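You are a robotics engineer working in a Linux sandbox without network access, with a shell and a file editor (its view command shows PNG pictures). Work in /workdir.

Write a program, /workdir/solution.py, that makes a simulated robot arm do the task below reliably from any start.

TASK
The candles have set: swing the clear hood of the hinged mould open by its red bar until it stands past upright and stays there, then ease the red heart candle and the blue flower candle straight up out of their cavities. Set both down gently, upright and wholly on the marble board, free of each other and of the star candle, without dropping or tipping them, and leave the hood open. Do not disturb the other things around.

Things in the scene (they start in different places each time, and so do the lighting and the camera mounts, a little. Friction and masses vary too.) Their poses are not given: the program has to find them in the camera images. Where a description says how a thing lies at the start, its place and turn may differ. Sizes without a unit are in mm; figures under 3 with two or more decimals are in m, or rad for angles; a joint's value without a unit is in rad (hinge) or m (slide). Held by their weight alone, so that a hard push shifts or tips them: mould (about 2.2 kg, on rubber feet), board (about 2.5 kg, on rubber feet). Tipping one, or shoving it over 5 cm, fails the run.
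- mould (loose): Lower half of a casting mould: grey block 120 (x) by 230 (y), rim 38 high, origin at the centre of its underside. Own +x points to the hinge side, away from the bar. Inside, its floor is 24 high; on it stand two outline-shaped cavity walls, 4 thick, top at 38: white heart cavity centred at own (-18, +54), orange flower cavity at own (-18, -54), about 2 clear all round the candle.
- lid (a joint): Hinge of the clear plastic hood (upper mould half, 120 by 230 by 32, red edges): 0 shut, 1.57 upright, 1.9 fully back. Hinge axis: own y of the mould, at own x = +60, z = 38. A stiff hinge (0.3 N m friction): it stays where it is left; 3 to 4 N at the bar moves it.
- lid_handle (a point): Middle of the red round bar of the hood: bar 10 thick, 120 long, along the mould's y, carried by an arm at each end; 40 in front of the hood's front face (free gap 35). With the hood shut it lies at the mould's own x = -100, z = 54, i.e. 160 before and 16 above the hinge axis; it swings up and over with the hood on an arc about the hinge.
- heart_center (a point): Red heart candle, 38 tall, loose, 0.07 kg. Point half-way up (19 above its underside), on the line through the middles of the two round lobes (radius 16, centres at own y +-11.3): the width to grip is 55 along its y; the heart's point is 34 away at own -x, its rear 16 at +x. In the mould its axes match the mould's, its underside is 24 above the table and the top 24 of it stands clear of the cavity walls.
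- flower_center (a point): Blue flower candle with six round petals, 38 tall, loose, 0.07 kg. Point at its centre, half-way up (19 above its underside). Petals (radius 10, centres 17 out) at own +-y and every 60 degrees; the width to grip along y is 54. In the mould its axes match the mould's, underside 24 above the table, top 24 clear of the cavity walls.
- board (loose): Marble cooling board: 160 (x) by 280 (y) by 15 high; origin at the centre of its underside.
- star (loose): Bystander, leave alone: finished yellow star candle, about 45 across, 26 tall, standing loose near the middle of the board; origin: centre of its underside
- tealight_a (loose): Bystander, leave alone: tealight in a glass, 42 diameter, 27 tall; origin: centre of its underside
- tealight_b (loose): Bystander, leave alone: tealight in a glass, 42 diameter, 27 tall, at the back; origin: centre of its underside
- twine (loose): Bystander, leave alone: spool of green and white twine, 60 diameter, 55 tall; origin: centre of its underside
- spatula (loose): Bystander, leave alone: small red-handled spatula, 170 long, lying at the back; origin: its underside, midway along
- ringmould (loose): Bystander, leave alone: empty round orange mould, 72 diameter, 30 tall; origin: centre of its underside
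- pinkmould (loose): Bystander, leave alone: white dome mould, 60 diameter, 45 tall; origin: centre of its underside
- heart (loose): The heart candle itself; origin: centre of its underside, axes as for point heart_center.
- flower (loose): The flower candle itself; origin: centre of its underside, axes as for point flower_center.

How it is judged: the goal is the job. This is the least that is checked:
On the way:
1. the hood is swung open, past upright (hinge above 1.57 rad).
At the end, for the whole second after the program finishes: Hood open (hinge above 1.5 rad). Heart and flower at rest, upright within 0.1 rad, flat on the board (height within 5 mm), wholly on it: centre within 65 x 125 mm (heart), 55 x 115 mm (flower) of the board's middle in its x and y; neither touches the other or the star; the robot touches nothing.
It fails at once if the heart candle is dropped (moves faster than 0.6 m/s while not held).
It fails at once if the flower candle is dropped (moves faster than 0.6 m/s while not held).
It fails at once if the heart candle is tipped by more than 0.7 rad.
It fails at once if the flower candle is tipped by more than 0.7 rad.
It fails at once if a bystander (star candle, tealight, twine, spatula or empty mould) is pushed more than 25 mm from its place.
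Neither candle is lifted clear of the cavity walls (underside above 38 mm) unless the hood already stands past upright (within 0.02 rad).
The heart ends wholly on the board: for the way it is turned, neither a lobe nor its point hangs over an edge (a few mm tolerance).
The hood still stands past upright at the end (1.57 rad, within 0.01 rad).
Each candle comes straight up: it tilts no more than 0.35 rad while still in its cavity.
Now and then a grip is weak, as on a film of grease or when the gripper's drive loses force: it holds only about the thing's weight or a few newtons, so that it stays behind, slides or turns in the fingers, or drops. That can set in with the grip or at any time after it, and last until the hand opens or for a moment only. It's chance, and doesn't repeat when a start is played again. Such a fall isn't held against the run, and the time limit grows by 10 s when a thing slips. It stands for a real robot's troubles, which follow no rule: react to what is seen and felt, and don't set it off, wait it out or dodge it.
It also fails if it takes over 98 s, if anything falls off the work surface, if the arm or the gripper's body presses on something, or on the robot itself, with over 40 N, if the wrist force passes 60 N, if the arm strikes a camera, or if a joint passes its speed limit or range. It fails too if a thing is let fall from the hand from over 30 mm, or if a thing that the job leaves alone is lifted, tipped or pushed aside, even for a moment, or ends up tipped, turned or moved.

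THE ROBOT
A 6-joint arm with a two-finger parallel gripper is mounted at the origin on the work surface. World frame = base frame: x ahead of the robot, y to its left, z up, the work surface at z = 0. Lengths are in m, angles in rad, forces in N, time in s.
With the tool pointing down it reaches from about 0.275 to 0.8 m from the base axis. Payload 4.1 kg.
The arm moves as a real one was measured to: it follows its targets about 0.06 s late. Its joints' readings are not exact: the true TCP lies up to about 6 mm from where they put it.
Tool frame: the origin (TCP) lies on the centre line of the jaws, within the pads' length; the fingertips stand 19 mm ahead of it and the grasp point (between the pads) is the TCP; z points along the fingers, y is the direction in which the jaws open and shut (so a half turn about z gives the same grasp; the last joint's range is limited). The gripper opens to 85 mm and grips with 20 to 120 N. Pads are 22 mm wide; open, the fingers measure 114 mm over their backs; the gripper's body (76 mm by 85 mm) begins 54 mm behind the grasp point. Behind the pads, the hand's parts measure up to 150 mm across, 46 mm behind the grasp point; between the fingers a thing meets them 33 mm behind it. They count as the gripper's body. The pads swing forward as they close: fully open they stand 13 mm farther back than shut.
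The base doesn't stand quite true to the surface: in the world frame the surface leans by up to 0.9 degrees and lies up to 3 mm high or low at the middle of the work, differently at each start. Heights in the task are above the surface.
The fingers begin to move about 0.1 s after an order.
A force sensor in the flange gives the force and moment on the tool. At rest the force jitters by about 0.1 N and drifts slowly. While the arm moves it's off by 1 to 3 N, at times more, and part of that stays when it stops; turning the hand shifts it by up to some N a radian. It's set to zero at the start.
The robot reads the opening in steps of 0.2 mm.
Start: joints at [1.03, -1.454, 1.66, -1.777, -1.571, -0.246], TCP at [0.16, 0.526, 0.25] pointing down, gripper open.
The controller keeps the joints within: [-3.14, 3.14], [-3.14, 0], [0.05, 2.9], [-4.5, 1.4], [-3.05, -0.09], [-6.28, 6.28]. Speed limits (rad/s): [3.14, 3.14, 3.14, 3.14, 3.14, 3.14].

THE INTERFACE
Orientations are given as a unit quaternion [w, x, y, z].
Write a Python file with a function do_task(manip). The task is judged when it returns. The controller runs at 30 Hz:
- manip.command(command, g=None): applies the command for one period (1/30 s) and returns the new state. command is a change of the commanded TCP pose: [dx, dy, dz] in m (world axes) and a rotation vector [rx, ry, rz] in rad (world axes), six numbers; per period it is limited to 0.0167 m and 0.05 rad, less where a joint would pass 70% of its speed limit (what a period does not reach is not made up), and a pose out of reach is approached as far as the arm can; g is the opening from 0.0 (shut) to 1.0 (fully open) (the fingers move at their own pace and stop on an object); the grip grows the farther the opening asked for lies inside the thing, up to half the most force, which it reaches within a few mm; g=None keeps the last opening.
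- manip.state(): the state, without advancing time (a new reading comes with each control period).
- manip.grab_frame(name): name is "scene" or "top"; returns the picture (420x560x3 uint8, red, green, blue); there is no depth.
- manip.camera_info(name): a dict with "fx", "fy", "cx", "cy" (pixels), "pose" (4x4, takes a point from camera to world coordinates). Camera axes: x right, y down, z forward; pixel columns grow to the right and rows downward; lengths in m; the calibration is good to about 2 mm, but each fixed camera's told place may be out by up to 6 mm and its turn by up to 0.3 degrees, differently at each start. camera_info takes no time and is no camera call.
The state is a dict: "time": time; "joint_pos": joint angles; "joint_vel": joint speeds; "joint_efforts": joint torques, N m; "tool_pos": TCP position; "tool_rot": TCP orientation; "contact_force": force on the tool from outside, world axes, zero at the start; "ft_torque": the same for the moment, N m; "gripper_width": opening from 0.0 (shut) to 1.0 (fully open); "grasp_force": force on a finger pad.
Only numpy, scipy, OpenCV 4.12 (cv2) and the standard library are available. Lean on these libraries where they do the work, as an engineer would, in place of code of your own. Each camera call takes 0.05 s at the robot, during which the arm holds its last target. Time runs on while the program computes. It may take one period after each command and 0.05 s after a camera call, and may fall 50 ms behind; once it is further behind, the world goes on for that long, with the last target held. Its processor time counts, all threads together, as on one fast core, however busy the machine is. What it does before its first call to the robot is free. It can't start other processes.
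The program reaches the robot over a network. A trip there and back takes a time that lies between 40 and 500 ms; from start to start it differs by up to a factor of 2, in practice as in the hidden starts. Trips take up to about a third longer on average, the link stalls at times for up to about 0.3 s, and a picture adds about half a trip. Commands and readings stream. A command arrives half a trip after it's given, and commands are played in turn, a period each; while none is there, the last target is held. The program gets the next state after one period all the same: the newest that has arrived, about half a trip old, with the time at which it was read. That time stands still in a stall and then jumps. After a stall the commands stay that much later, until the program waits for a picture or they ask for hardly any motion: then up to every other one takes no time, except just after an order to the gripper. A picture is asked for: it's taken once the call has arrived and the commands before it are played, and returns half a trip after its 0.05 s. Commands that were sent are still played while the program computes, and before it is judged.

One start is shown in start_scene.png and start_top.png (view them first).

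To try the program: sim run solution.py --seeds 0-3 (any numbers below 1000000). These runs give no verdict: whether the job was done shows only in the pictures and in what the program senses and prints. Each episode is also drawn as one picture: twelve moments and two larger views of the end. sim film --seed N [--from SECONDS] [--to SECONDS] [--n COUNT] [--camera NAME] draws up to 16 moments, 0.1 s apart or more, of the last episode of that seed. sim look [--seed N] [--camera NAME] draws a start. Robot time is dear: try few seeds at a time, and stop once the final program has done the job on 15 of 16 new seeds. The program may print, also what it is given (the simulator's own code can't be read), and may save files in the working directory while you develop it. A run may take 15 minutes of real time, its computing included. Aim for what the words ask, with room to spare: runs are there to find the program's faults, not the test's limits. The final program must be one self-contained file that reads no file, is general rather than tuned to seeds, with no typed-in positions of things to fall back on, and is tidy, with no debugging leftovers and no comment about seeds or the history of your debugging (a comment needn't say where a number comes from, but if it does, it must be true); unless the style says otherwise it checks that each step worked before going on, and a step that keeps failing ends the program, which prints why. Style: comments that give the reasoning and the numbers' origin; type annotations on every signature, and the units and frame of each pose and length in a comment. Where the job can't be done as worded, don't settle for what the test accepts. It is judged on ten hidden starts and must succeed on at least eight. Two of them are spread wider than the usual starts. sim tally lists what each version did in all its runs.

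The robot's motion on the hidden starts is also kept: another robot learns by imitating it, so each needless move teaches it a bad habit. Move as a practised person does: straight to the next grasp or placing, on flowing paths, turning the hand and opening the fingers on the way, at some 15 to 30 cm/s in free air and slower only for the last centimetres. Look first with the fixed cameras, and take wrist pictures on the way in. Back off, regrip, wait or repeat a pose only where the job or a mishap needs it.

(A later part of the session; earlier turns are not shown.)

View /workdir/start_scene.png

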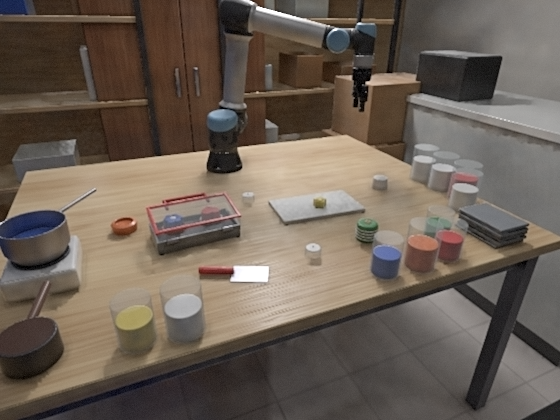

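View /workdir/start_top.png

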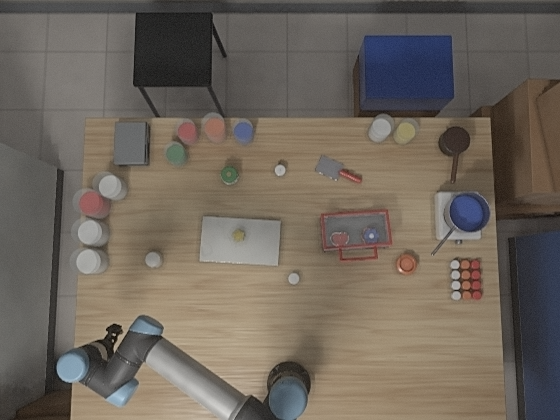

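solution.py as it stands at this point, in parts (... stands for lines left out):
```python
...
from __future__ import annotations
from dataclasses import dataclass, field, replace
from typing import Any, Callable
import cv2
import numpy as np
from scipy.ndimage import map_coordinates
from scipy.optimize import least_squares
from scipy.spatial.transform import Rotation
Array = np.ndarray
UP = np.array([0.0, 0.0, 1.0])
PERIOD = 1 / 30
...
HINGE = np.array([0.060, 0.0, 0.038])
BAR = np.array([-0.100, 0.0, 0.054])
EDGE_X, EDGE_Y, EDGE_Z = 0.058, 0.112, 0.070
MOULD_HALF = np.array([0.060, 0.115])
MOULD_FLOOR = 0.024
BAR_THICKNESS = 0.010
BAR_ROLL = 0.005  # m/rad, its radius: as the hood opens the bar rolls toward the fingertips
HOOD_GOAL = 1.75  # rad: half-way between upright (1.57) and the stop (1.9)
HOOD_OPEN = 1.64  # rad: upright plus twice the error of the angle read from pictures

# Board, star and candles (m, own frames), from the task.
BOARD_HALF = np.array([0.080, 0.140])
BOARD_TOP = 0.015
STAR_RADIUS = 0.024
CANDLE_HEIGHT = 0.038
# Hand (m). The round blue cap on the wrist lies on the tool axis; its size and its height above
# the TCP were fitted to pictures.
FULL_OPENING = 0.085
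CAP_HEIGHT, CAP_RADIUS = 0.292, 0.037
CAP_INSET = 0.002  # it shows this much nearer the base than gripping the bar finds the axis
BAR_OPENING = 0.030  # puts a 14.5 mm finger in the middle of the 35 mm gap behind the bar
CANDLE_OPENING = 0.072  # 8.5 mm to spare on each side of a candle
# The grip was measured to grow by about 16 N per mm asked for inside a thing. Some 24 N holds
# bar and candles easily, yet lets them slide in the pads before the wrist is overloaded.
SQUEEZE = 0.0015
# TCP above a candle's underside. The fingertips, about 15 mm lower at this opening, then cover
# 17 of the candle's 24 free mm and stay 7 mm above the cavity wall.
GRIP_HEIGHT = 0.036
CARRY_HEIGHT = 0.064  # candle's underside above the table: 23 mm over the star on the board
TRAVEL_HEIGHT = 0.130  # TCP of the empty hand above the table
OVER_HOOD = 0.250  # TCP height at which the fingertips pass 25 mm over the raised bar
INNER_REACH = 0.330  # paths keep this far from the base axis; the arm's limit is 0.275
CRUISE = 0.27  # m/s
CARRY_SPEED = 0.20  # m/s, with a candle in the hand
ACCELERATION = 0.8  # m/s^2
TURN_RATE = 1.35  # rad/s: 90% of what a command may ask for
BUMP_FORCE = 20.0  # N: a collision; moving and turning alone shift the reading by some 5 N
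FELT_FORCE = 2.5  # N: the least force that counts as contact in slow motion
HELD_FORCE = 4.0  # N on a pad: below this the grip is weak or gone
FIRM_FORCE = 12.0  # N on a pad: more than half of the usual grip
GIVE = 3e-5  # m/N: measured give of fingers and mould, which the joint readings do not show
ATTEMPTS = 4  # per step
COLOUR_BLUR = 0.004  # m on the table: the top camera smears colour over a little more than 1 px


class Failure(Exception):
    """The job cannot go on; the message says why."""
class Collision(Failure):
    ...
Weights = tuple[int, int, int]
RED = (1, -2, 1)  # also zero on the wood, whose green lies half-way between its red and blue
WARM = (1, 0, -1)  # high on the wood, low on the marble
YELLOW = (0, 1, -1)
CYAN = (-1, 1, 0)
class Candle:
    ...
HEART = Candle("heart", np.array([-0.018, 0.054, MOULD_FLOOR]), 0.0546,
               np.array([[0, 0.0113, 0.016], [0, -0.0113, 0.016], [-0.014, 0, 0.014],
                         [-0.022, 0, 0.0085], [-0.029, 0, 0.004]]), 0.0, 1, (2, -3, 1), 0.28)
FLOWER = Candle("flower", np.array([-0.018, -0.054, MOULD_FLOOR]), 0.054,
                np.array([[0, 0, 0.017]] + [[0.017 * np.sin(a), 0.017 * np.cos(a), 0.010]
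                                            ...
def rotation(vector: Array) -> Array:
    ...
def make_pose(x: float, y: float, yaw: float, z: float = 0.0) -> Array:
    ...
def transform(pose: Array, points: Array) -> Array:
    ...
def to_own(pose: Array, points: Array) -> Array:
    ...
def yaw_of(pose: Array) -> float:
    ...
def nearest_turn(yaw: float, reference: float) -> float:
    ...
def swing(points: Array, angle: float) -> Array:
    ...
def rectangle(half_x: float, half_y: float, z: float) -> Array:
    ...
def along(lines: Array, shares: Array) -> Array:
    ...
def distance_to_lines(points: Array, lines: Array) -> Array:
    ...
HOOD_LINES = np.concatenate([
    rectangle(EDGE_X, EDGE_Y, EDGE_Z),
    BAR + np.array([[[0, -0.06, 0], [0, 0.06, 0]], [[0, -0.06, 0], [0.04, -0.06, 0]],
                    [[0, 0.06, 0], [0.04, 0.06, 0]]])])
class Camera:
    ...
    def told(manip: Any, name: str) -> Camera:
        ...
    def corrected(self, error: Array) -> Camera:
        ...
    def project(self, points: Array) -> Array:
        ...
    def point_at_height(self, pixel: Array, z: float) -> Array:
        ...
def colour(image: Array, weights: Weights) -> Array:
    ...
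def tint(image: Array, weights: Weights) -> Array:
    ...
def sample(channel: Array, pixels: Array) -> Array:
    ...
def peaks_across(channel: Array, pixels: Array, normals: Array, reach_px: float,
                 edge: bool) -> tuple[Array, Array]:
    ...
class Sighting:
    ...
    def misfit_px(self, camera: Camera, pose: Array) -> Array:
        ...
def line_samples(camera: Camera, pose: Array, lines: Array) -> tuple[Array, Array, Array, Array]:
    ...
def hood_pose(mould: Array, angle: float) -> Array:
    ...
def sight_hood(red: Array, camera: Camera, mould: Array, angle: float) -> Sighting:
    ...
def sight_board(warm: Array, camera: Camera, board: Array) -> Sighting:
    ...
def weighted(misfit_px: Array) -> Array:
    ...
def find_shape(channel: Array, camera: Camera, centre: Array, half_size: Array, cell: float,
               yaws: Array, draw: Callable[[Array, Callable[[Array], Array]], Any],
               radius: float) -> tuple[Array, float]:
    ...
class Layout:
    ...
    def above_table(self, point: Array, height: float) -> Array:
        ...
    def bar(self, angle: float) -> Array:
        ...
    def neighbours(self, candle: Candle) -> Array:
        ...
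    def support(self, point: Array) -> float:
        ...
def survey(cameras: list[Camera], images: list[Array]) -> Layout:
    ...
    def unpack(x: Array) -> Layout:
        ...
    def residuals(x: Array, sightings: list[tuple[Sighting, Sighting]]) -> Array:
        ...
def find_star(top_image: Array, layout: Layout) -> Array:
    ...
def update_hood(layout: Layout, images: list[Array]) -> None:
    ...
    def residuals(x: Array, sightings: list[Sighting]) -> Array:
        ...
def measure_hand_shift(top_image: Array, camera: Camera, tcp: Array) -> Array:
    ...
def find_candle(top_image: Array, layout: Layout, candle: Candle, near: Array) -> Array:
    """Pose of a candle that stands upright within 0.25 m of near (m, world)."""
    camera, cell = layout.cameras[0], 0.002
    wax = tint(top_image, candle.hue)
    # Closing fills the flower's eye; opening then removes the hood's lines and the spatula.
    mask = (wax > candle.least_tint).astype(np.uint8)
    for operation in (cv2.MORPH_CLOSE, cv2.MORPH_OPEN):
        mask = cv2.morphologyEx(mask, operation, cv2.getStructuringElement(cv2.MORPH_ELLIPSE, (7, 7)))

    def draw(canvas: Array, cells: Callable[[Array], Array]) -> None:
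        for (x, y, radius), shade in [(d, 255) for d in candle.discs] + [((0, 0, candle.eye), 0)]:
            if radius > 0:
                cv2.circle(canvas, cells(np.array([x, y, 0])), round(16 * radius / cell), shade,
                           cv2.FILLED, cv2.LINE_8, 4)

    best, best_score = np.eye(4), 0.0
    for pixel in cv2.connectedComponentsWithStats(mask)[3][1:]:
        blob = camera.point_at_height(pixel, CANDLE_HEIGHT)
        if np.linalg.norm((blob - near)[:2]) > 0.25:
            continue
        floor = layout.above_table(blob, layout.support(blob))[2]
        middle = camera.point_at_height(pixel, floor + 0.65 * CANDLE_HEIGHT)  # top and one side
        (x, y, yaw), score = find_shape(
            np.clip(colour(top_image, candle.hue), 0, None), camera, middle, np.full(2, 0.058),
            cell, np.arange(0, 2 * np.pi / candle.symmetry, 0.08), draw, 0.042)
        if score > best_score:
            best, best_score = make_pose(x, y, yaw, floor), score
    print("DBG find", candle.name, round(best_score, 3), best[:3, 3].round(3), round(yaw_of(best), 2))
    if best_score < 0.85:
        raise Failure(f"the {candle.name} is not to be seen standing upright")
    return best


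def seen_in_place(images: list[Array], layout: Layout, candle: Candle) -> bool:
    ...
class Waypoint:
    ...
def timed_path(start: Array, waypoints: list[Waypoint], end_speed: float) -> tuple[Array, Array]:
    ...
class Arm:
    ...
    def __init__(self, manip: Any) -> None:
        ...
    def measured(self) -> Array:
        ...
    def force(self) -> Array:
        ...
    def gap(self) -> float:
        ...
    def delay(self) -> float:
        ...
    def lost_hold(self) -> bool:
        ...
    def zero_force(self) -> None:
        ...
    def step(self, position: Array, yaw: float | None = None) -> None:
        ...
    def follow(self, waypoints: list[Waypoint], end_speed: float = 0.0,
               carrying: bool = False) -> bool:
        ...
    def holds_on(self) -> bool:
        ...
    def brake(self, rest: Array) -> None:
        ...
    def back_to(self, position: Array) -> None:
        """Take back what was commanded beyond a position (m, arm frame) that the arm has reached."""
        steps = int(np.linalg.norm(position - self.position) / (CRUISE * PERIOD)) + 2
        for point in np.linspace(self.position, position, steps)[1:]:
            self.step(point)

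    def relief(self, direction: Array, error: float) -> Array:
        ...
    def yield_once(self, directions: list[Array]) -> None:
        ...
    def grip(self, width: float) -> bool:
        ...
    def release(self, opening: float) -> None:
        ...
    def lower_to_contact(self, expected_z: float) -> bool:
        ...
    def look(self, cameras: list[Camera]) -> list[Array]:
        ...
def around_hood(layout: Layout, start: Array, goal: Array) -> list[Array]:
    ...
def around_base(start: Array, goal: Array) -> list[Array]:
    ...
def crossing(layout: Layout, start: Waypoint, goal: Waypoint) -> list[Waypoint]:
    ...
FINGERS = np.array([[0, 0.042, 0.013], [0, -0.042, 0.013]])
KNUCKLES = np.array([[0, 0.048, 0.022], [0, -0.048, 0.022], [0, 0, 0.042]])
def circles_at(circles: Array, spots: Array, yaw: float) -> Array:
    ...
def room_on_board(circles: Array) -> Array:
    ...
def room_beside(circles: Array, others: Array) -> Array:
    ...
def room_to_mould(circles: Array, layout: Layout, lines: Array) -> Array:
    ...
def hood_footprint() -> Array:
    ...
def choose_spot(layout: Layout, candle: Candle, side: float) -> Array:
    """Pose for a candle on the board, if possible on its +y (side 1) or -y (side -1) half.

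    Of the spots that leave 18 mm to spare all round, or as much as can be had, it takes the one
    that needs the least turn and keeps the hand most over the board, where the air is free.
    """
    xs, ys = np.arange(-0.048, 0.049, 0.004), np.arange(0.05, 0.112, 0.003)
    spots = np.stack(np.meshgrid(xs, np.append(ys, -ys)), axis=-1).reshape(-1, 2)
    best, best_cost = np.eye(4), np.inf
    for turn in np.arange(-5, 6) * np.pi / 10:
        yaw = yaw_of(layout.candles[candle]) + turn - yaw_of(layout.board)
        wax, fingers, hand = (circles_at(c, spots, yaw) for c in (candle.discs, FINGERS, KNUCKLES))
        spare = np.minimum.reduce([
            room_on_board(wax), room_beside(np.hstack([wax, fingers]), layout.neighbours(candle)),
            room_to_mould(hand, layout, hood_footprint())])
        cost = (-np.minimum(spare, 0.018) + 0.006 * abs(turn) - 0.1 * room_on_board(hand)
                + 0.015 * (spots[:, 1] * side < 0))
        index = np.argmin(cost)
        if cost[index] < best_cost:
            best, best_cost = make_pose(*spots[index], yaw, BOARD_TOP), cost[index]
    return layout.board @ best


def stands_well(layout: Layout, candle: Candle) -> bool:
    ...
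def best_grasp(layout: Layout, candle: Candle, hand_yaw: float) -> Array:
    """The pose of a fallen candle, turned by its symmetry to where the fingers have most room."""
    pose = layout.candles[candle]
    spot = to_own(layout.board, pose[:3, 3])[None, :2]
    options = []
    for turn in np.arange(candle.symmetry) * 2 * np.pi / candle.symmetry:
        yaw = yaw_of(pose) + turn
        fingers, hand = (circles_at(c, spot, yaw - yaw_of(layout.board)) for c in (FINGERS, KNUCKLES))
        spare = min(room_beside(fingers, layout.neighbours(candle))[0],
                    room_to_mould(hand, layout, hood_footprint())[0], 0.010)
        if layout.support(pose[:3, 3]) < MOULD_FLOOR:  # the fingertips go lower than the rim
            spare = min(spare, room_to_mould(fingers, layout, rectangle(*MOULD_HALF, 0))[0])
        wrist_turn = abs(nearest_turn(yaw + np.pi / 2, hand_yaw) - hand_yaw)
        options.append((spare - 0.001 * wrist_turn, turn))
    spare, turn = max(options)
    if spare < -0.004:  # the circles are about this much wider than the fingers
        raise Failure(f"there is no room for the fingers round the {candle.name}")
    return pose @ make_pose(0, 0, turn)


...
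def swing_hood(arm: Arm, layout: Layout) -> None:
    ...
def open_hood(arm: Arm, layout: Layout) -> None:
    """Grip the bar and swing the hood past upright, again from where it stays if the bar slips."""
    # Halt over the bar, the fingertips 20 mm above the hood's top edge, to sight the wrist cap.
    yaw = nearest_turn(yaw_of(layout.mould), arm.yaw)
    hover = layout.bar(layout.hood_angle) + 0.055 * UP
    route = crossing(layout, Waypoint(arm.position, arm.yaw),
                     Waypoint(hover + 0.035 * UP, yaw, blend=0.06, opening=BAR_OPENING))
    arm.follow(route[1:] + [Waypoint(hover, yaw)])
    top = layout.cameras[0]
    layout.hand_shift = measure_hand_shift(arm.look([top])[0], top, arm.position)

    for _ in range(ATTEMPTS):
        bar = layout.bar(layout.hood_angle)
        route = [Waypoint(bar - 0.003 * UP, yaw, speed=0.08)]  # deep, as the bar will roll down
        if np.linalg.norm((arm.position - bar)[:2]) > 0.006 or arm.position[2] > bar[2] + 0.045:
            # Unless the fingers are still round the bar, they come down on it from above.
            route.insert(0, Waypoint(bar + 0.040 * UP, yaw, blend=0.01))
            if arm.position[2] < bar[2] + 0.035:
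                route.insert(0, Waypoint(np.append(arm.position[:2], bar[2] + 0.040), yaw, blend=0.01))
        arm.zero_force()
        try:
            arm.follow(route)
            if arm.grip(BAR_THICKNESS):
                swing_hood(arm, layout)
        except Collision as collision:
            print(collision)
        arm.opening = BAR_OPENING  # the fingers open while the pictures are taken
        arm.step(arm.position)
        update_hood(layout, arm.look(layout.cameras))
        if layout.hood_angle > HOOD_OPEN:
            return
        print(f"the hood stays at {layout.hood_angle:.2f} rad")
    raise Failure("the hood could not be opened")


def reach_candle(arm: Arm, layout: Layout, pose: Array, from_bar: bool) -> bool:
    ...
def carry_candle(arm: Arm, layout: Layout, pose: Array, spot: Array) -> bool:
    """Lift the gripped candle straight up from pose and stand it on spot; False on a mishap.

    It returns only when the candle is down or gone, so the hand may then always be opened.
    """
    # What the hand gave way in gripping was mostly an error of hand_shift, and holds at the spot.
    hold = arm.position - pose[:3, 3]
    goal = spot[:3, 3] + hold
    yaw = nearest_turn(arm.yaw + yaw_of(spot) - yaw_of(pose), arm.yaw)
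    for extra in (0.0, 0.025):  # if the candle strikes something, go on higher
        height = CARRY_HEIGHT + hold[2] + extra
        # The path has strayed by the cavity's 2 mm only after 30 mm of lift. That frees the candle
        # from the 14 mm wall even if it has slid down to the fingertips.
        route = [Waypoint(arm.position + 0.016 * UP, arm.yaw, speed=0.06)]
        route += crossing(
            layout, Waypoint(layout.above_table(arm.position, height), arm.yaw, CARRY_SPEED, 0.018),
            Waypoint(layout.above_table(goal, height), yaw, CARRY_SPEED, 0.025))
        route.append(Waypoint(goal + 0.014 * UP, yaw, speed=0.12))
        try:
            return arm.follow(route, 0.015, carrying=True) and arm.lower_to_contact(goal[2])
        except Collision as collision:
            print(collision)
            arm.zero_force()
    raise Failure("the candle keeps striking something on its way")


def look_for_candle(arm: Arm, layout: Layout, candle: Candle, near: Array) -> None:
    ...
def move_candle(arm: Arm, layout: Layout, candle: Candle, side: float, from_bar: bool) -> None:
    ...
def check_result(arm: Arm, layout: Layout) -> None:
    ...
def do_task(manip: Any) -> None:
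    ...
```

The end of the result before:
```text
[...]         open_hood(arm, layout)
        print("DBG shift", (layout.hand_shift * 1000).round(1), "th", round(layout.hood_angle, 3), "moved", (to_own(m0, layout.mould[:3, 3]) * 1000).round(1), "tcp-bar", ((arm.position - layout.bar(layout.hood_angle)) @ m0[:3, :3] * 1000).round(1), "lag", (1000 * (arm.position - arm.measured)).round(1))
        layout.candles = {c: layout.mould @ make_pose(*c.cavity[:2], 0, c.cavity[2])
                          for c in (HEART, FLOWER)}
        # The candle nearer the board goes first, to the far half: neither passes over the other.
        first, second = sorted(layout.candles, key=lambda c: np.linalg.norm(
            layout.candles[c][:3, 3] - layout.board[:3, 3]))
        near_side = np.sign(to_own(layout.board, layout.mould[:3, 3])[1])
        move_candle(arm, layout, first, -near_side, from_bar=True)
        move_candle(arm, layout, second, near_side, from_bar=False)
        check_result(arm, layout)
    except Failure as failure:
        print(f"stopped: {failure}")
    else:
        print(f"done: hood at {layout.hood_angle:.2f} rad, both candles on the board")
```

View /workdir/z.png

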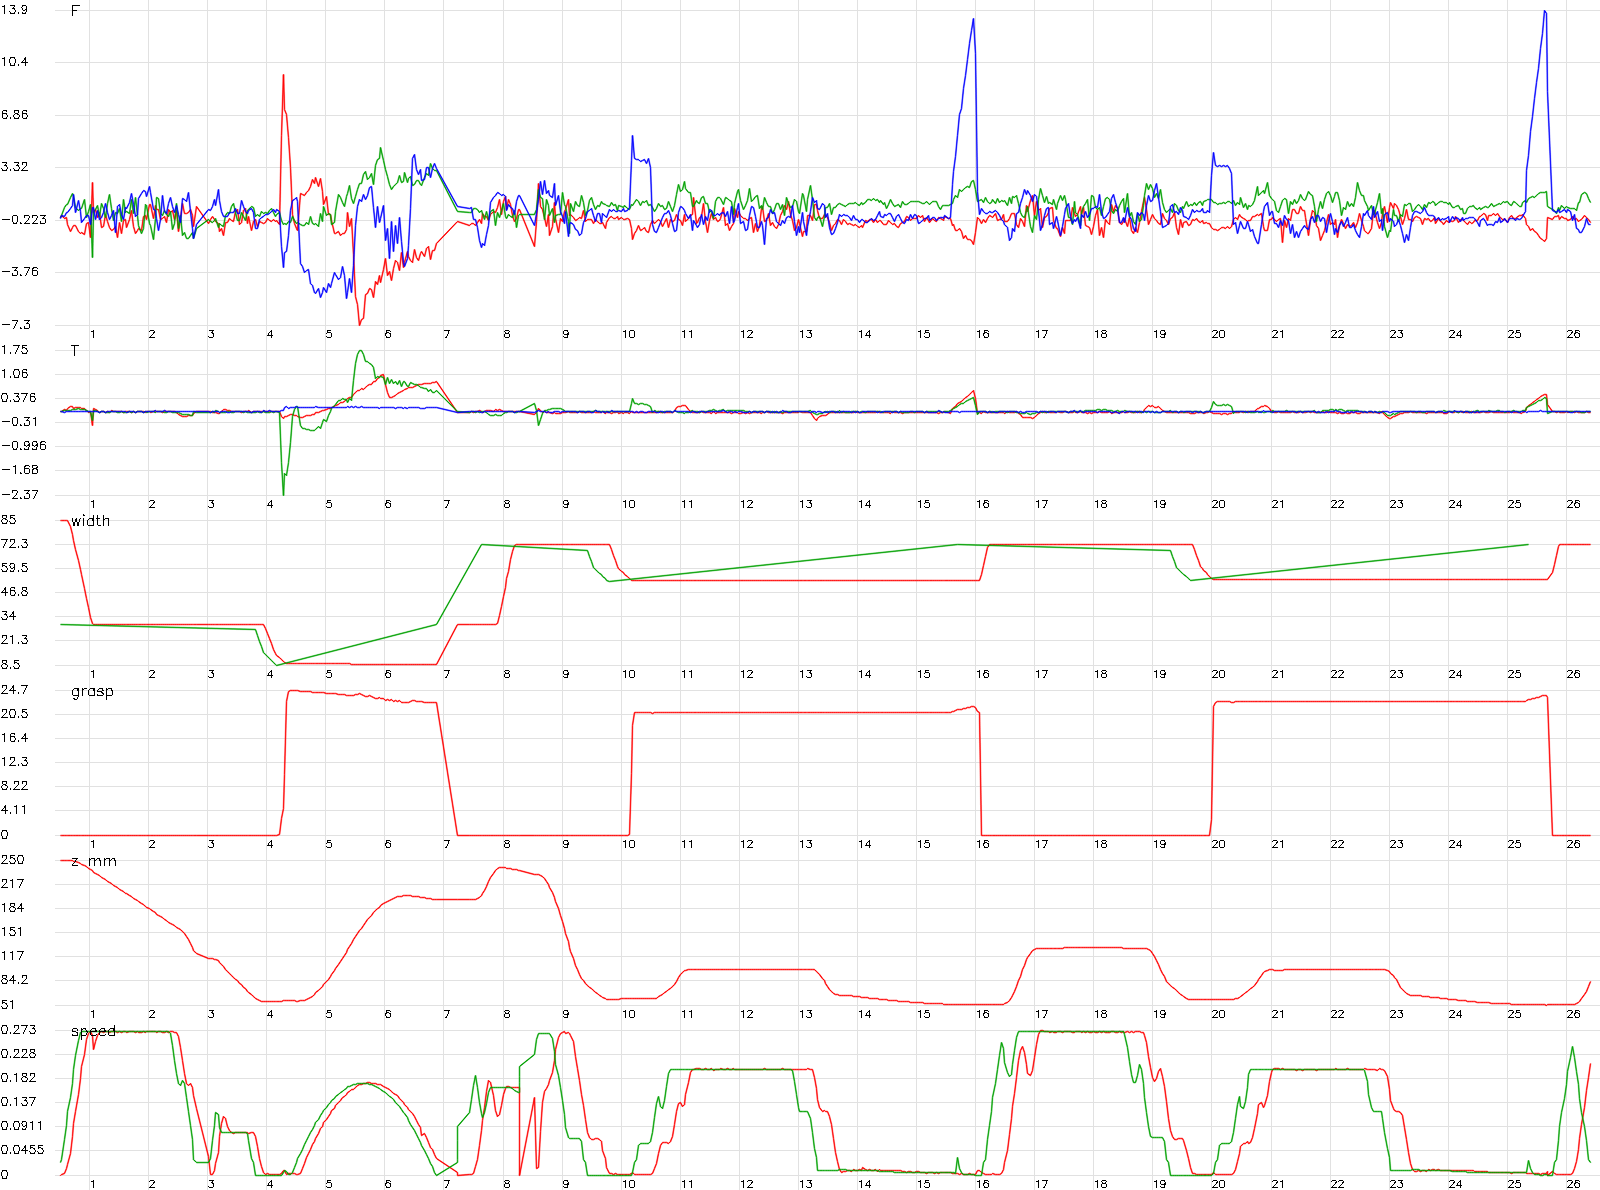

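```bash
cd /workdir; python3 - <<'E'
s=open('solution.py').read()
def rep(a,b):
    global s
    assert s.count(a)==1,(a,s.count(a)); s=s.replace(a,b)
s=''.join(l for l in s.splitlines(True) if 'DBG' not in l)
rep("# rad: half-way between","# rad: about half-way between")
rep("upright plus twice the error of the angle read from pictures","upright, plus 0.07 for error in the angle read from pictures")
rep('''Some 24 N holds
# bar and candles easily, yet lets them slide in the pads before the wrist is overloaded.''','''The 22 N that
# this gives holds a 0.7 N candle easily, spares the wax and lets the bar roll between the pads.''')
rep("# m/N: measured give of fingers and mould, which the joint readings do not show","# m/N: rough give of fingers and mould, which the joint readings do not show")
rep("only after 30 mm of lift","only after 32 mm of lift")
rep("    if best_score < 0.85:\n","    if best_score < 0.85:  # upright and in full view, a candle scores over 0.9\n")
rep('''    for operation in (cv2.MORPH_CLOSE, cv2.MORPH_OPEN):
        mask = cv2.morphologyEx(mask, operation, cv2.getStructuringElement(cv2.MORPH_ELLIPSE, (7, 7)))
''','''    disc = cv2.getStructuringElement(cv2.MORPH_ELLIPSE, (7, 7))
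    mask = cv2.morphologyEx(cv2.morphologyEx(mask, cv2.MORPH_CLOSE, disc), cv2.MORPH_OPEN, disc)
''')
rep('''        fingers, hand = (circles_at(c, spot, yaw - yaw_of(layout.board)) for c in (FINGERS, KNUCKLES))
''','''        fingers, hand = (circles_at(circles, spot, yaw - yaw_of(layout.board))
                         for circles in (FINGERS, KNUCKLES))
''')
rep('''                route.insert(0, Waypoint(np.append(arm.position[:2], bar[2] + 0.040), yaw, blend=0.01))
''','''                lifted = np.append(arm.position[:2], bar[2] + 0.040)
                route.insert(0, Waypoint(lifted, yaw, blend=0.01))
''')
rep('"""Take back what was commanded beyond a position (m, arm frame) that the arm has reached."""','"""Take back what was commanded beyond a position (m, arm frame) already reached."""')
rep('''        cost = (-np.minimum(spare''','''        # In m of room: a radian of turn costs 6 mm, 10 mm of overhang 1 mm, the wrong half 15 mm.
        cost = (-np.minimum(spare''')
open('solution.py','w').write(s)
E
awk 'length>100{print FILENAME": "FNR}' solution.py; sed -n 326,820p solution.py
```

```text
            cv2.matchTemplate(plan, template, cv2.TM_CCOEFF_NORMED))
        if score > best_score:
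            best, best_score = np.array([xs[row + half], ys[column + half], yaw]), score
    return best, best_score


@dataclass
class Layout:
    """What is known of the scene."""
    cameras: list[Camera]  # top and scene, corrected so that they agree
    table: Array  # pose of the leaning work surface
    mould: Array  # pose
    hood_angle: float  # rad
    board: Array  # pose
    star: Array  # m, board frame
    hand_shift: Array  # m: add it to a world point to get the arm reading that puts the TCP there
    candles: dict[Candle, Array] = field(default_factory=dict)  # poses, once the hood is open

    def above_table(self, point: Array, height: float) -> Array:
        """The point (m) over or under the given one that lies at a height above the table."""
        return point + (height - to_own(self.table, point)[2]) * UP

    def bar(self, angle: float) -> Array:
        """Middle of the bar (m, arm frame) with the hinge at angle (rad)."""
        return transform(self.mould, swing(BAR, angle)) + self.hand_shift

    def neighbours(self, candle: Candle) -> Array:
        """Circles (x, y, radius; m, board frame) round the star and the other candle."""
        return np.array([[*self.star[:2], STAR_RADIUS]]
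                        + [[*to_own(self.board, pose[:3, 3])[:2], 0.034]
                           for other, pose in self.candles.items() if other is not candle])

    def support(self, point: Array) -> float:
        """Height (m) above the table of what is under a world point: mould, board or table."""
        for pose, half, height in ((self.mould, MOULD_HALF, MOULD_FLOOR),
                                   (self.board, BOARD_HALF, BOARD_TOP)):
            if np.all(np.abs(to_own(pose, point)[:2]) < half):
                return height
        return 0.0


def survey(cameras: list[Camera], images: list[Array]) -> Layout:
    """Find mould, hood angle, board and star, and the errors of cameras and table with them."""
    # The plan view spans the arm's reach ahead of it, with room for the things' own size.
    middle, half_size = np.array([0.55, 0.0, 0.0]), np.array([0.42, 0.66])
    yaws = np.arange(-1.5, 1.6, 0.08)
    mould, mould_score = find_shape(
        np.clip(tint(images[0], RED), -0.05, 0.15), cameras[0], middle + EDGE_Z * UP, half_size,
        0.004, yaws, lambda canvas, cells: cv2.polylines(
            canvas, list(cells(swing(HOOD_LINES, 0.1))), False, 255, 2, cv2.LINE_AA, 4), 0.145)
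    board, board_score = find_shape(
        -np.clip(tint(images[0], WARM), 0.03, 0.15), cameras[0], middle + BOARD_TOP * UP,
        half_size, 0.004, yaws, lambda canvas, cells: cv2.fillPoly(
            canvas, [cells(rectangle(*BOARD_HALF, 0)[:, 0])], 255, cv2.LINE_AA, 4), 0.178)
    if min(mould_score, board_score) < 0.5:  # true matches score 0.7 to 0.95
        raise Failure(f"mould or board not found (match {mould_score:.2f}, {board_score:.2f})")

    # Unknowns: mould and board (x, y, yaw each), hinge angle, the table's height and lean, and
    # each camera's shift and turn. The spreads are about half the bounds that the task gives.
    spread = np.concatenate([[0.0017, 0.006, 0.006], 2 * ([0.003] * 3 + [0.0025] * 3)])

    def unpack(x: Array) -> Layout:
        table = np.eye(4)
        table[:3, :3] = rotation([x[8], x[9], 0])
        table[:3, 3] = middle - table[:3, :3] @ middle + x[7] * UP
        return Layout([cameras[0].corrected(x[10:16]), cameras[1].corrected(x[16:22])], table,
                      table @ make_pose(*x[:3]), x[6], table @ make_pose(*x[3:6]),
                      np.zeros(3), np.zeros(3))

    def residuals(x: Array, sightings: list[tuple[Sighting, Sighting]]) -> Array:
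        guess = unpack(x)
        poses = hood_pose(guess.mould, guess.hood_angle), guess.board
        misfits = [sighting.misfit_px(camera, pose)
                   for camera, pair in zip(guess.cameras, sightings)
                   for sighting, pose in zip(pair, poses)]
        return np.concatenate([weighted(np.concatenate(misfits)), x[7:] / spread])

    channels = [(colour(image, RED), tint(image, WARM)) for image in images]
    x = np.concatenate([mould, board, [0.1], np.zeros(15)])
    for views in (1, 2, 2, 2):  # the top view alone first: it brings the scene view within reach
        layout = unpack(x)
        sightings = [(sight_hood(red, camera, layout.mould, layout.hood_angle),
                      sight_board(warm, camera, layout.board))
                     for camera, (red, warm) in zip(layout.cameras[:views], channels)]
        x = least_squares(residuals, x, x_scale=0.01, max_nfev=5, args=(sightings,)).x
    layout = unpack(x)
    layout.star = find_star(images[0], layout)
    return layout


def find_star(top_image: Array, layout: Layout) -> Array:
    """Middle of the star (m, board frame): the centre of what is yellow on the board."""
    xs, ys = (np.arange(-h, h, 0.002) for h in BOARD_HALF - 0.015)
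    grid = np.stack(np.meshgrid(xs, ys, [BOARD_TOP + 0.02]), axis=-1).reshape(-1, 3)
    yellow = sample(tint(top_image, YELLOW),
                    layout.cameras[0].project(transform(layout.board, grid)))
    yellow -= np.median(yellow)
    if yellow.max() < 0.05:
        raise Failure("the star is not to be seen on the board")
    return grid[yellow > 0.5 * yellow.max()].mean(axis=0)


def update_hood(layout: Layout, images: list[Array]) -> None:
    """Read the hinge angle anew, and the mould's place: a slipping bar can drag it some cm."""
    reds = [colour(image, RED) for image in images]

    # Try a grid of angles and shifts for the one that lays the hood's lines on the most red.
    angles = np.arange(0, 1.93, 0.04)
    shifts = np.stack(np.meshgrid(np.arange(-0.018, 0.049, 0.006), np.arange(-0.012, 0.013, 0.006),
                                  [0.0]), axis=-1).reshape(-1, 3)
    points = along(HOOD_LINES[:5], np.linspace(0, 1, 9)).reshape(-1, 3)
    world = transform(layout.mould,
                      np.array([swing(points, a) for a in angles])[:, None] + shifts[:, None])
    redness = sum(sample(cv2.GaussianBlur(np.clip(red, 0, 50), (0, 0), 1.0), camera.project(world))
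                  for red, camera in zip(reds, layout.cameras)).mean(axis=-1)
    best_angle, best_shift = np.unravel_index(np.argmax(redness), redness.shape)
    coarse = np.append(shifts[best_shift], angles[best_angle])  # x, y, yaw, hinge angle

    def residuals(x: Array, sightings: list[Sighting]) -> Array:
        pose = hood_pose(layout.mould @ make_pose(*x[:3]), x[3])
        misfits = [s.misfit_px(camera, pose) for s, camera in zip(sightings, layout.cameras)]
        return np.concatenate([weighted(np.concatenate(misfits)),
                               (x - coarse) / [0.008, 0.008, 0.03, 0.1]])

    x = coarse
    for _ in range(3):
        sightings = [sight_hood(red, camera, layout.mould @ make_pose(*x[:3]), x[3])
                     for red, camera in zip(reds, layout.cameras)]
        if sum(len(s.points) for s in sightings) < 15:
            raise Failure("the hood is no longer to be seen")
        x = least_squares(residuals, x, x_scale=0.01, max_nfev=5, args=(sightings,)).x
    layout.mould, layout.hood_angle = layout.mould @ make_pose(*x[:3]), x[3]


def measure_hand_shift(top_image: Array, camera: Camera, tcp: Array) -> Array:
    """Arm reading less the place seen (m, level), from the wrist cap with the TCP read at tcp.

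    Camera and joint errors add up to 10 mm and more, too much for the gap behind the bar. Seeing
    hand and mould with the same camera cancels both.
    """
    cap = tcp + CAP_HEIGHT * UP
    radius_px = CAP_RADIUS * camera.focal_px[0] / to_own(camera.pose, cap)[2]
    angles = np.linspace(0, 2 * np.pi, 48, endpoint=False)
    normals = np.column_stack([np.cos(angles), np.sin(angles)])
    cyan, centre = colour(top_image, CYAN), camera.project(cap)
    for reach_px in (8, 4, 3):
        rim, _ = peaks_across(cyan, centre + radius_px * normals, normals, reach_px, edge=True)
        fit = least_squares(lambda c: np.linalg.norm(rim - c[:2], axis=1) - c[2],
                            [*centre, radius_px], loss="soft_l1", f_scale=0.4)
        centre = fit.x[:2]
    if abs(fit.x[2] - radius_px) > 1.5 or np.median(np.abs(fit.fun)) > 1.0:
        raise Failure("the wrist cap is not where the joints put it")
    seen = camera.point_at_height(centre, cap[2])
    seen[:2] *= 1 + CAP_INSET / np.linalg.norm(seen[:2])
    return cap - seen


def find_candle(top_image: Array, layout: Layout, candle: Candle, near: Array) -> Array:
    """Pose of a candle that stands upright within 0.25 m of near (m, world)."""
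    camera, cell = layout.cameras[0], 0.002
    wax = tint(top_image, candle.hue)
    # Closing fills the flower's eye; opening then removes the hood's lines and the spatula.
    mask = (wax > candle.least_tint).astype(np.uint8)
    disc = cv2.getStructuringElement(cv2.MORPH_ELLIPSE, (7, 7))
    mask = cv2.morphologyEx(cv2.morphologyEx(mask, cv2.MORPH_CLOSE, disc), cv2.MORPH_OPEN, disc)

    def draw(canvas: Array, cells: Callable[[Array], Array]) -> None:
        for (x, y, radius), shade in [(d, 255) for d in candle.discs] + [((0, 0, candle.eye), 0)]:
            if radius > 0:
                cv2.circle(canvas, cells(np.array([x, y, 0])), round(16 * radius / cell), shade,
                           cv2.FILLED, cv2.LINE_8, 4)

    best, best_score = np.eye(4), 0.0
    for pixel in cv2.connectedComponentsWithStats(mask)[3][1:]:
        blob = camera.point_at_height(pixel, CANDLE_HEIGHT)
        if np.linalg.norm((blob - near)[:2]) > 0.25:
            continue
        floor = layout.above_table(blob, layout.support(blob))[2]
        middle = camera.point_at_height(pixel, floor + 0.65 * CANDLE_HEIGHT)  # top and one side
        (x, y, yaw), score = find_shape(
            np.clip(colour(top_image, candle.hue), 0, None), camera, middle, np.full(2, 0.058),
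            cell, np.arange(0, 2 * np.pi / candle.symmetry, 0.08), draw, 0.042)
        if score > best_score:
            best, best_score = make_pose(x, y, yaw, floor), score
    if best_score < 0.85:  # upright and in full view, a candle scores over 0.9
        raise Failure(f"the {candle.name} is not to be seen standing upright")
    return best


def seen_in_place(images: list[Array], layout: Layout, candle: Candle) -> bool:
    """Whether either camera sees the candle's colour over most of where it should stand."""
    points = [[x, y, z] for x, y, _ in candle.discs for z in np.linspace(0.008, 0.030, 4)]
    world = transform(layout.candles[candle], points)
    # The scene camera may look through the hood, which halves the tint.
    return any(np.mean(sample(tint(image, candle.hue), camera.project(world))
                       > 0.5 * candle.least_tint) > 0.6
               for image, camera in zip(images, layout.cameras))


# ------------------------------------------------------------------------------------ motion

@dataclass
class Waypoint:
    position: Array  # m, arm frame
    yaw: float  # rad
    speed: float = CRUISE  # m/s, on the leg that leads here
    blend: float = 0.0  # m: the corner here is rounded from this far before it
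    opening: float | None = None  # m, ordered as the leg that leads here begins


def timed_path(start: Array, waypoints: list[Waypoint], end_speed: float) -> tuple[Array, Array]:
    """Rows of x, y, z, yaw, one for each period, along a rounded path; and each row's leg."""
    scale = np.array([1, 1, 1, 0.1])  # a radian of turn counts as 0.1 m of path
    corners = np.array([start] + [[*w.position, w.yaw] for w in waypoints]) * scale
    spans = np.diff(corners, axis=0)
    lengths = np.linalg.norm(spans, axis=1) + 1e-9
    pieces, legs, entry = [], [], corners[0]
    share = np.linspace(0, 1, 60, endpoint=False)[:, None]
    for leg, waypoint in enumerate(waypoints):
        corner, after = corners[leg + 1], min(leg + 1, len(waypoints) - 1)
        blend = 0 if after == leg else min(waypoint.blend, np.linalg.norm(corner - entry),
                                           0.7 * lengths[after])
        begin = corner - blend * spans[leg] / lengths[leg]
        end = corner + blend * spans[after] / lengths[after]
        pieces += [entry + share * (begin - entry),
                   (1 - share)**2 * begin + 2 * share * (1 - share) * corner + share**2 * end]
        legs += [leg] * 90 + [after] * 30
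        entry = end
    points, legs = np.vstack(pieces + [entry]), np.array(legs + [legs[-1]])
    knots = np.append(0, np.cumsum(np.linalg.norm(np.diff(points, axis=0), axis=1) + 1e-12))
    s = np.linspace(0, knots[-1], int(knots[-1] / 0.0015) + 3)
    points = np.column_stack([np.interp(s, knots, column) for column in points.T])
    legs = legs[np.searchsorted(knots, s, side="right") - 1]

    # The speed at each point is the highest that the leg, the turn rate and the bend allow and
    # that can be reached from, and braked to, the speed at every other point.
    tangent = np.gradient(points, s, axis=0)
    bend = np.linalg.norm(np.gradient(tangent, s, axis=0), axis=1)
    limit = np.minimum.reduce([
        np.array([w.speed for w in waypoints])[legs]
        / (np.linalg.norm(tangent[:, :3], axis=1) + 1e-9),
        TURN_RATE * scale[3] / (np.abs(tangent[:, 3]) + 1e-9),
        np.sqrt(1.5 * ACCELERATION / (bend + 1e-9))])
    limit[0], limit[-1] = 0, end_speed
    speed = np.sqrt((limit**2 + 2 * ACCELERATION * np.abs(s - s[:, None])).min(axis=1))
    times = np.append(0, np.cumsum(2 * np.diff(s) / (speed[1:] + speed[:-1])))
    ticks = np.linspace(0, times[-1], int(times[-1] / PERIOD) + 2)[1:]
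    path = np.column_stack([np.interp(ticks, times, column) for column in points.T])
    return path / scale, legs[np.searchsorted(times, ticks)]


class Arm:
    """Streams commands and keeps the commanded position (m, arm frame), yaw and opening (m)."""

    def __init__(self, manip: Any) -> None:
        self.manip = manip
        self.state = manip.state()
        self.position = self.measured
        jaws = Rotation.from_quat(self.state["tool_rot"], scalar_first=True).apply([0, 1, 0])
        self.yaw = float(np.arctan2(jaws[1], jaws[0]))
        self.opening = self.ordered = FULL_OPENING  # wanted, and last sent
        self.forces = [self.state["contact_force"]]
        self.force_zero = np.zeros(3)
        self.stale = 0  # periods since the last new reading
        self.commanded = [self.position]
        self.held_width = 0.0  # m, of the thing last gripped
        self.held_at = self.position  # where it was last felt

    @property
    def measured(self) -> Array:
        """Latest TCP reading (m, arm frame); it trails the command by about 0.2 s."""
        return np.array(self.state["tool_pos"])

    @property
    def force(self) -> Array:
        """Force on the tool (N, world axes) since zero_force."""
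        return self.state["contact_force"] - self.force_zero

    @property
    def gap(self) -> float:
        """Latest reading of the opening (m)."""
        return self.state["gripper_width"] * FULL_OPENING

    @property
    def delay(self) -> float:
        """Age (s) of the command that the latest reading shows, while the hand goes down."""
        lower = np.array(self.commanded[-30:])[::-1, 2] < self.measured[2]
        return PERIOD * max(5, np.argmin(np.append(lower, False)))

    def lost_hold(self) -> bool:
        """Whether the gripped thing has gone; call it once a period.

        A pad force that fades may mean an empty hand or a weak drive with the thing still in it.
        Closing further tells which, and is the right reflex in both cases.
        """
        tight = max(self.held_width - 0.012, 0.0)
        if self.state["grasp_force"] < HELD_FORCE:
            self.opening = tight
            return self.gap < tight + 0.003
        self.held_at = self.measured
        if self.state["grasp_force"] > 40:  # the drive is back: return to the light grip
            self.opening = max(self.opening, min(self.held_width, self.gap + 0.003) - SQUEEZE)
        return False

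    def zero_force(self) -> None:
        """Take the recent readings as zero: the sensor's offset changes with every move."""
        self.force_zero = np.median(self.forces[-5:], axis=0)

    def step(self, position: Array, yaw: float | None = None) -> None:
        """Command a position (m, arm frame) and yaw (rad) for one period."""
        yaw = self.yaw if yaw is None else yaw
        before = self.state["time"]
        # An order to the gripper keeps the link from making up for a stall, so none is repeated.
        order = None if self.opening == self.ordered else self.opening / FULL_OPENING
        self.state = self.manip.command([*(position - self.position), 0, 0, yaw - self.yaw], order)
        self.position, self.yaw, self.ordered = np.array(position), yaw, self.opening
        self.commanded.append(self.position)
        self.forces.append(self.state["contact_force"])
        self.stale = self.stale + 1 if self.state["time"] == before else 0

    def follow(self, waypoints: list[Waypoint], end_speed: float = 0.0,
               carrying: bool = False) -> bool:
        """Move through the waypoints; False if the thing being carried was lost on the way."""
        path, legs = timed_path(np.append(self.position, self.yaw), waypoints, end_speed)
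        for index, (row, leg) in enumerate(zip(path, legs)):
            opening = self.opening = waypoints[leg].opening or self.opening
            self.step(row[:3], row[3])
            if np.linalg.norm(self.force) > BUMP_FORCE:
                self.back_to(self.measured)
                raise Collision(f"the hand met something at {self.position.round(3)} m")
            if carrying and (self.lost_hold() or self.opening < opening):
                self.brake(path[index:])
                rest = waypoints[legs[min(index + 3, len(legs) - 1)]:]  # braking covers 2.5 rows
                return self.holds_on() and self.follow(rest, end_speed, carrying)
        return True

    def holds_on(self) -> bool:
        """Stay until closing further has shown whether the thing is still in the hand."""
        readings = 0
        while readings < 24 and self.state["grasp_force"] < FIRM_FORCE:  # 0.8 s at most
            self.step(self.position)
            readings += not self.stale
            if self.lost_hold():
                return False
        return True

    def brake(self, rest: Array) -> None:
        """Come to a halt in 0.2 s along the rest of a timed path."""
        for index in np.cumsum(np.linspace(1, 0, 7)[1:-1]):
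            row = np.array([np.interp(index, np.arange(len(rest)), c) for c in rest.T])
            self.step(row[:3], row[3])

    def back_to(self, position: Array) -> None:
        """Take back what was commanded beyond a position (m, arm frame) already reached."""
        steps = int(np.linalg.norm(position - self.position) / (CRUISE * PERIOD)) + 2
        for point in np.linspace(self.position, position, steps)[1:]:
            self.step(point)

    def relief(self, direction: Array, error: float) -> Array:
        """Move (m) that eases the force along a unit direction.

        error is how far (m) the arm reads beyond its command in that direction. Aiming at the
        place where the force was felt, rather than integrating the force, stays stable whatever
        the link's delay.
        """
        push = self.force @ direction
        move = error + GIVE * push
        return 0.6 * move * direction * (abs(push) > FELT_FORCE and move * push > 0)

    def yield_once(self, directions: list[Array]) -> None:
        """Stay for one period, giving way to forces along the unit directions."""
        lag = self.measured - self.position
        self.step(self.position + sum(self.relief(d, lag @ d) for d in directions))

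    def grip(self, width: float) -> bool:
        """Close on a thing of the given width (m), centring on it; True if it is held.

        The pads swing forward as they close, so the hand gives way upward too.
        """
        directions = [np.array([np.cos(self.yaw), np.sin(self.yaw), 0]), UP]
        goal, self.held_width = width - SQUEEZE, width
        self.zero_force()
        while self.opening > goal:
            # 90 mm/s, and 30 mm/s over the last 7 mm, where a pad may meet the thing early.
            closing = 0.003 if self.opening > width + 0.007 else 0.001
            self.opening = max(goal, self.opening - closing)
            self.yield_once(directions)
        shut_for = 0
        for _ in range(60):
            self.yield_once(directions)
            shut_for += self.gap < width and not self.stale
            centred = abs(self.force @ directions[0]) < 2 * FELT_FORCE
            if shut_for > 12 or (centred and self.state["grasp_force"] > FIRM_FORCE):
                return True
            if shut_for > 5 and self.lost_hold():
                break
        return False

    def release(self, opening: float) -> None:
        """Order an opening (m) and give way until the pads have let go."""
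        self.opening = opening
        for _ in range(45):
            self.yield_once([UP])
            if self.state["grasp_force"] < 1.0 and not self.stale:
                break

    def lower_to_contact(self, expected_z: float) -> bool:
        """Lower the held thing until it stands; True if it did so near expected_z (m, arm frame).

        Contact stiffens at about 12 N/mm and is felt late, so the speed is such that the command
        runs just 1.5 mm ahead of the reading where contact is expected. Higher up, where only a
        thing that has slid down can touch, it runs 3.2 mm ahead. The search ends 15 mm lower,
        before the fingertips could touch.
        """
        self.zero_force()
        while self.position[2] > expected_z - 0.015 and not self.lost_hold():
            lead = np.interp(self.position[2] - expected_z, [0.002, 0.006], [0.0015, 0.0032])
            self.step(self.position - lead / self.delay * PERIOD * UP * (self.stale < 2))
            if self.force[2] > FELT_FORCE:
                return abs(self.measured[2] - expected_z) < 0.007
        return False

    def look(self, cameras: list[Camera]) -> list[Array]:
        """Pictures, taken once all commands so far have been played."""
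        images = [self.manip.grab_frame(camera.name) for camera in cameras]
        self.state = self.manip.state()
        self.forces = [self.state["contact_force"]]
        return images


# ---------------------------------------------------------------------------------- planning

def around_hood(layout: Layout, start: Array, goal: Array) -> list[Array]:
    """Points (m, arm frame) to pass so that a low move between mould and board clears the hood."""
    if layout.hood_angle < 1.0 or min(start[2], goal[2]) > OVER_HOOD - 0.01:
        return []
    ends = to_own(layout.mould, np.array([start, goal]) - layout.hand_shift)
    outbound = np.linalg.norm(ends[0, :2]) < np.linalg.norm(ends[1, :2])
    inner, outer = ends if outbound else ends[::-1]
    # The TCP stays out of a box: the hood (60 to 120 mm in x) widened by the hand (42 mm in x,
    # 70 mm in y) and 15 to 20 mm to spare, but never so far as to take in the move's own end.
    front, back, side = 0.003, 0.177, MOULD_HALF[1] + 0.090
    if front < outer[0] < back:
        side = min(side, abs(outer[1]))
    corners = [np.array([x, np.copysign(side, outer[1]), inner[2]])
               for x in (front - 0.015, min(back + 0.015, outer[0]))]
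    for count in range(3):
        points = np.array([inner, *corners[:count], outer])
        x, y, _ = np.linspace(points[:-1], points[1:], 50).T
        if not np.any((front < x) & (x < back) & (np.abs(y) < side - 0.001)):
            break
    return [transform(layout.mould, corner) + layout.hand_shift
            for corner in corners[:count][::1 if outbound else -1]]


def around_base(start: Array, goal: Array) -> list[Array]:
    """A point (m, arm frame) that bows a move outward, if it would pass too near the base."""
    line = np.linspace(start, goal, 50)
    radii = np.linalg.norm(line[:, :2], axis=1)
    if radii.min() > min(INNER_REACH, radii[0] - 0.01, radii[-1] - 0.01):
        return []
    widen = (INNER_REACH + 0.02) / radii.min()
    return [line[np.argmin(radii)] * [widen, widen, 1]]


def crossing(layout: Layout, start: Waypoint, goal: Waypoint) -> list[Waypoint]:
    """Waypoints from start to goal, both included, turning the hand evenly on the way."""
    route = [start]
    for point in (around_hood(layout, start.position, goal.position)
                  or around_base(start.position, goal.position)):
        before, after = (np.linalg.norm(point - w.position) for w in (start, goal))
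        yaw = start.yaw + (goal.yaw - start.yaw) * before / (before + after)
        route.append(replace(goal, position=point, yaw=yaw, blend=0.06))
    return route + [goal]


# Circles (x, y, radius; m, candle frame) round the opened fingertips, and round the knuckles and
# the gripper's body above them.
FINGERS = np.array([[0, 0.042, 0.013], [0, -0.042, 0.013]])
KNUCKLES = np.array([[0, 0.048, 0.022], [0, -0.048, 0.022], [0, 0, 0.042]])


def circles_at(circles: Array, spots: Array, yaw: float) -> Array:
    """Circles (spot, circle, 3; m) turned by yaw (rad) and moved to each spot (spot, 2; m)."""
    centres = spots[:, None] + circles[:, :2] @ rotation(yaw * UP)[:2, :2].T
    return np.dstack([centres, np.broadcast_to(circles[:, 2], centres.shape[:2])])


def room_on_board(circles: Array) -> Array:
    """For each spot, how far (m) its circles (board frame) stay inside the board's edges."""
    return (BOARD_HALF - np.abs(circles[..., :2]) - circles[..., 2:]).min(axis=(1, 2))


def room_beside(circles: Array, others: Array) -> Array:
    """For each spot, the least gap (m) between its circles and other circles."""
```

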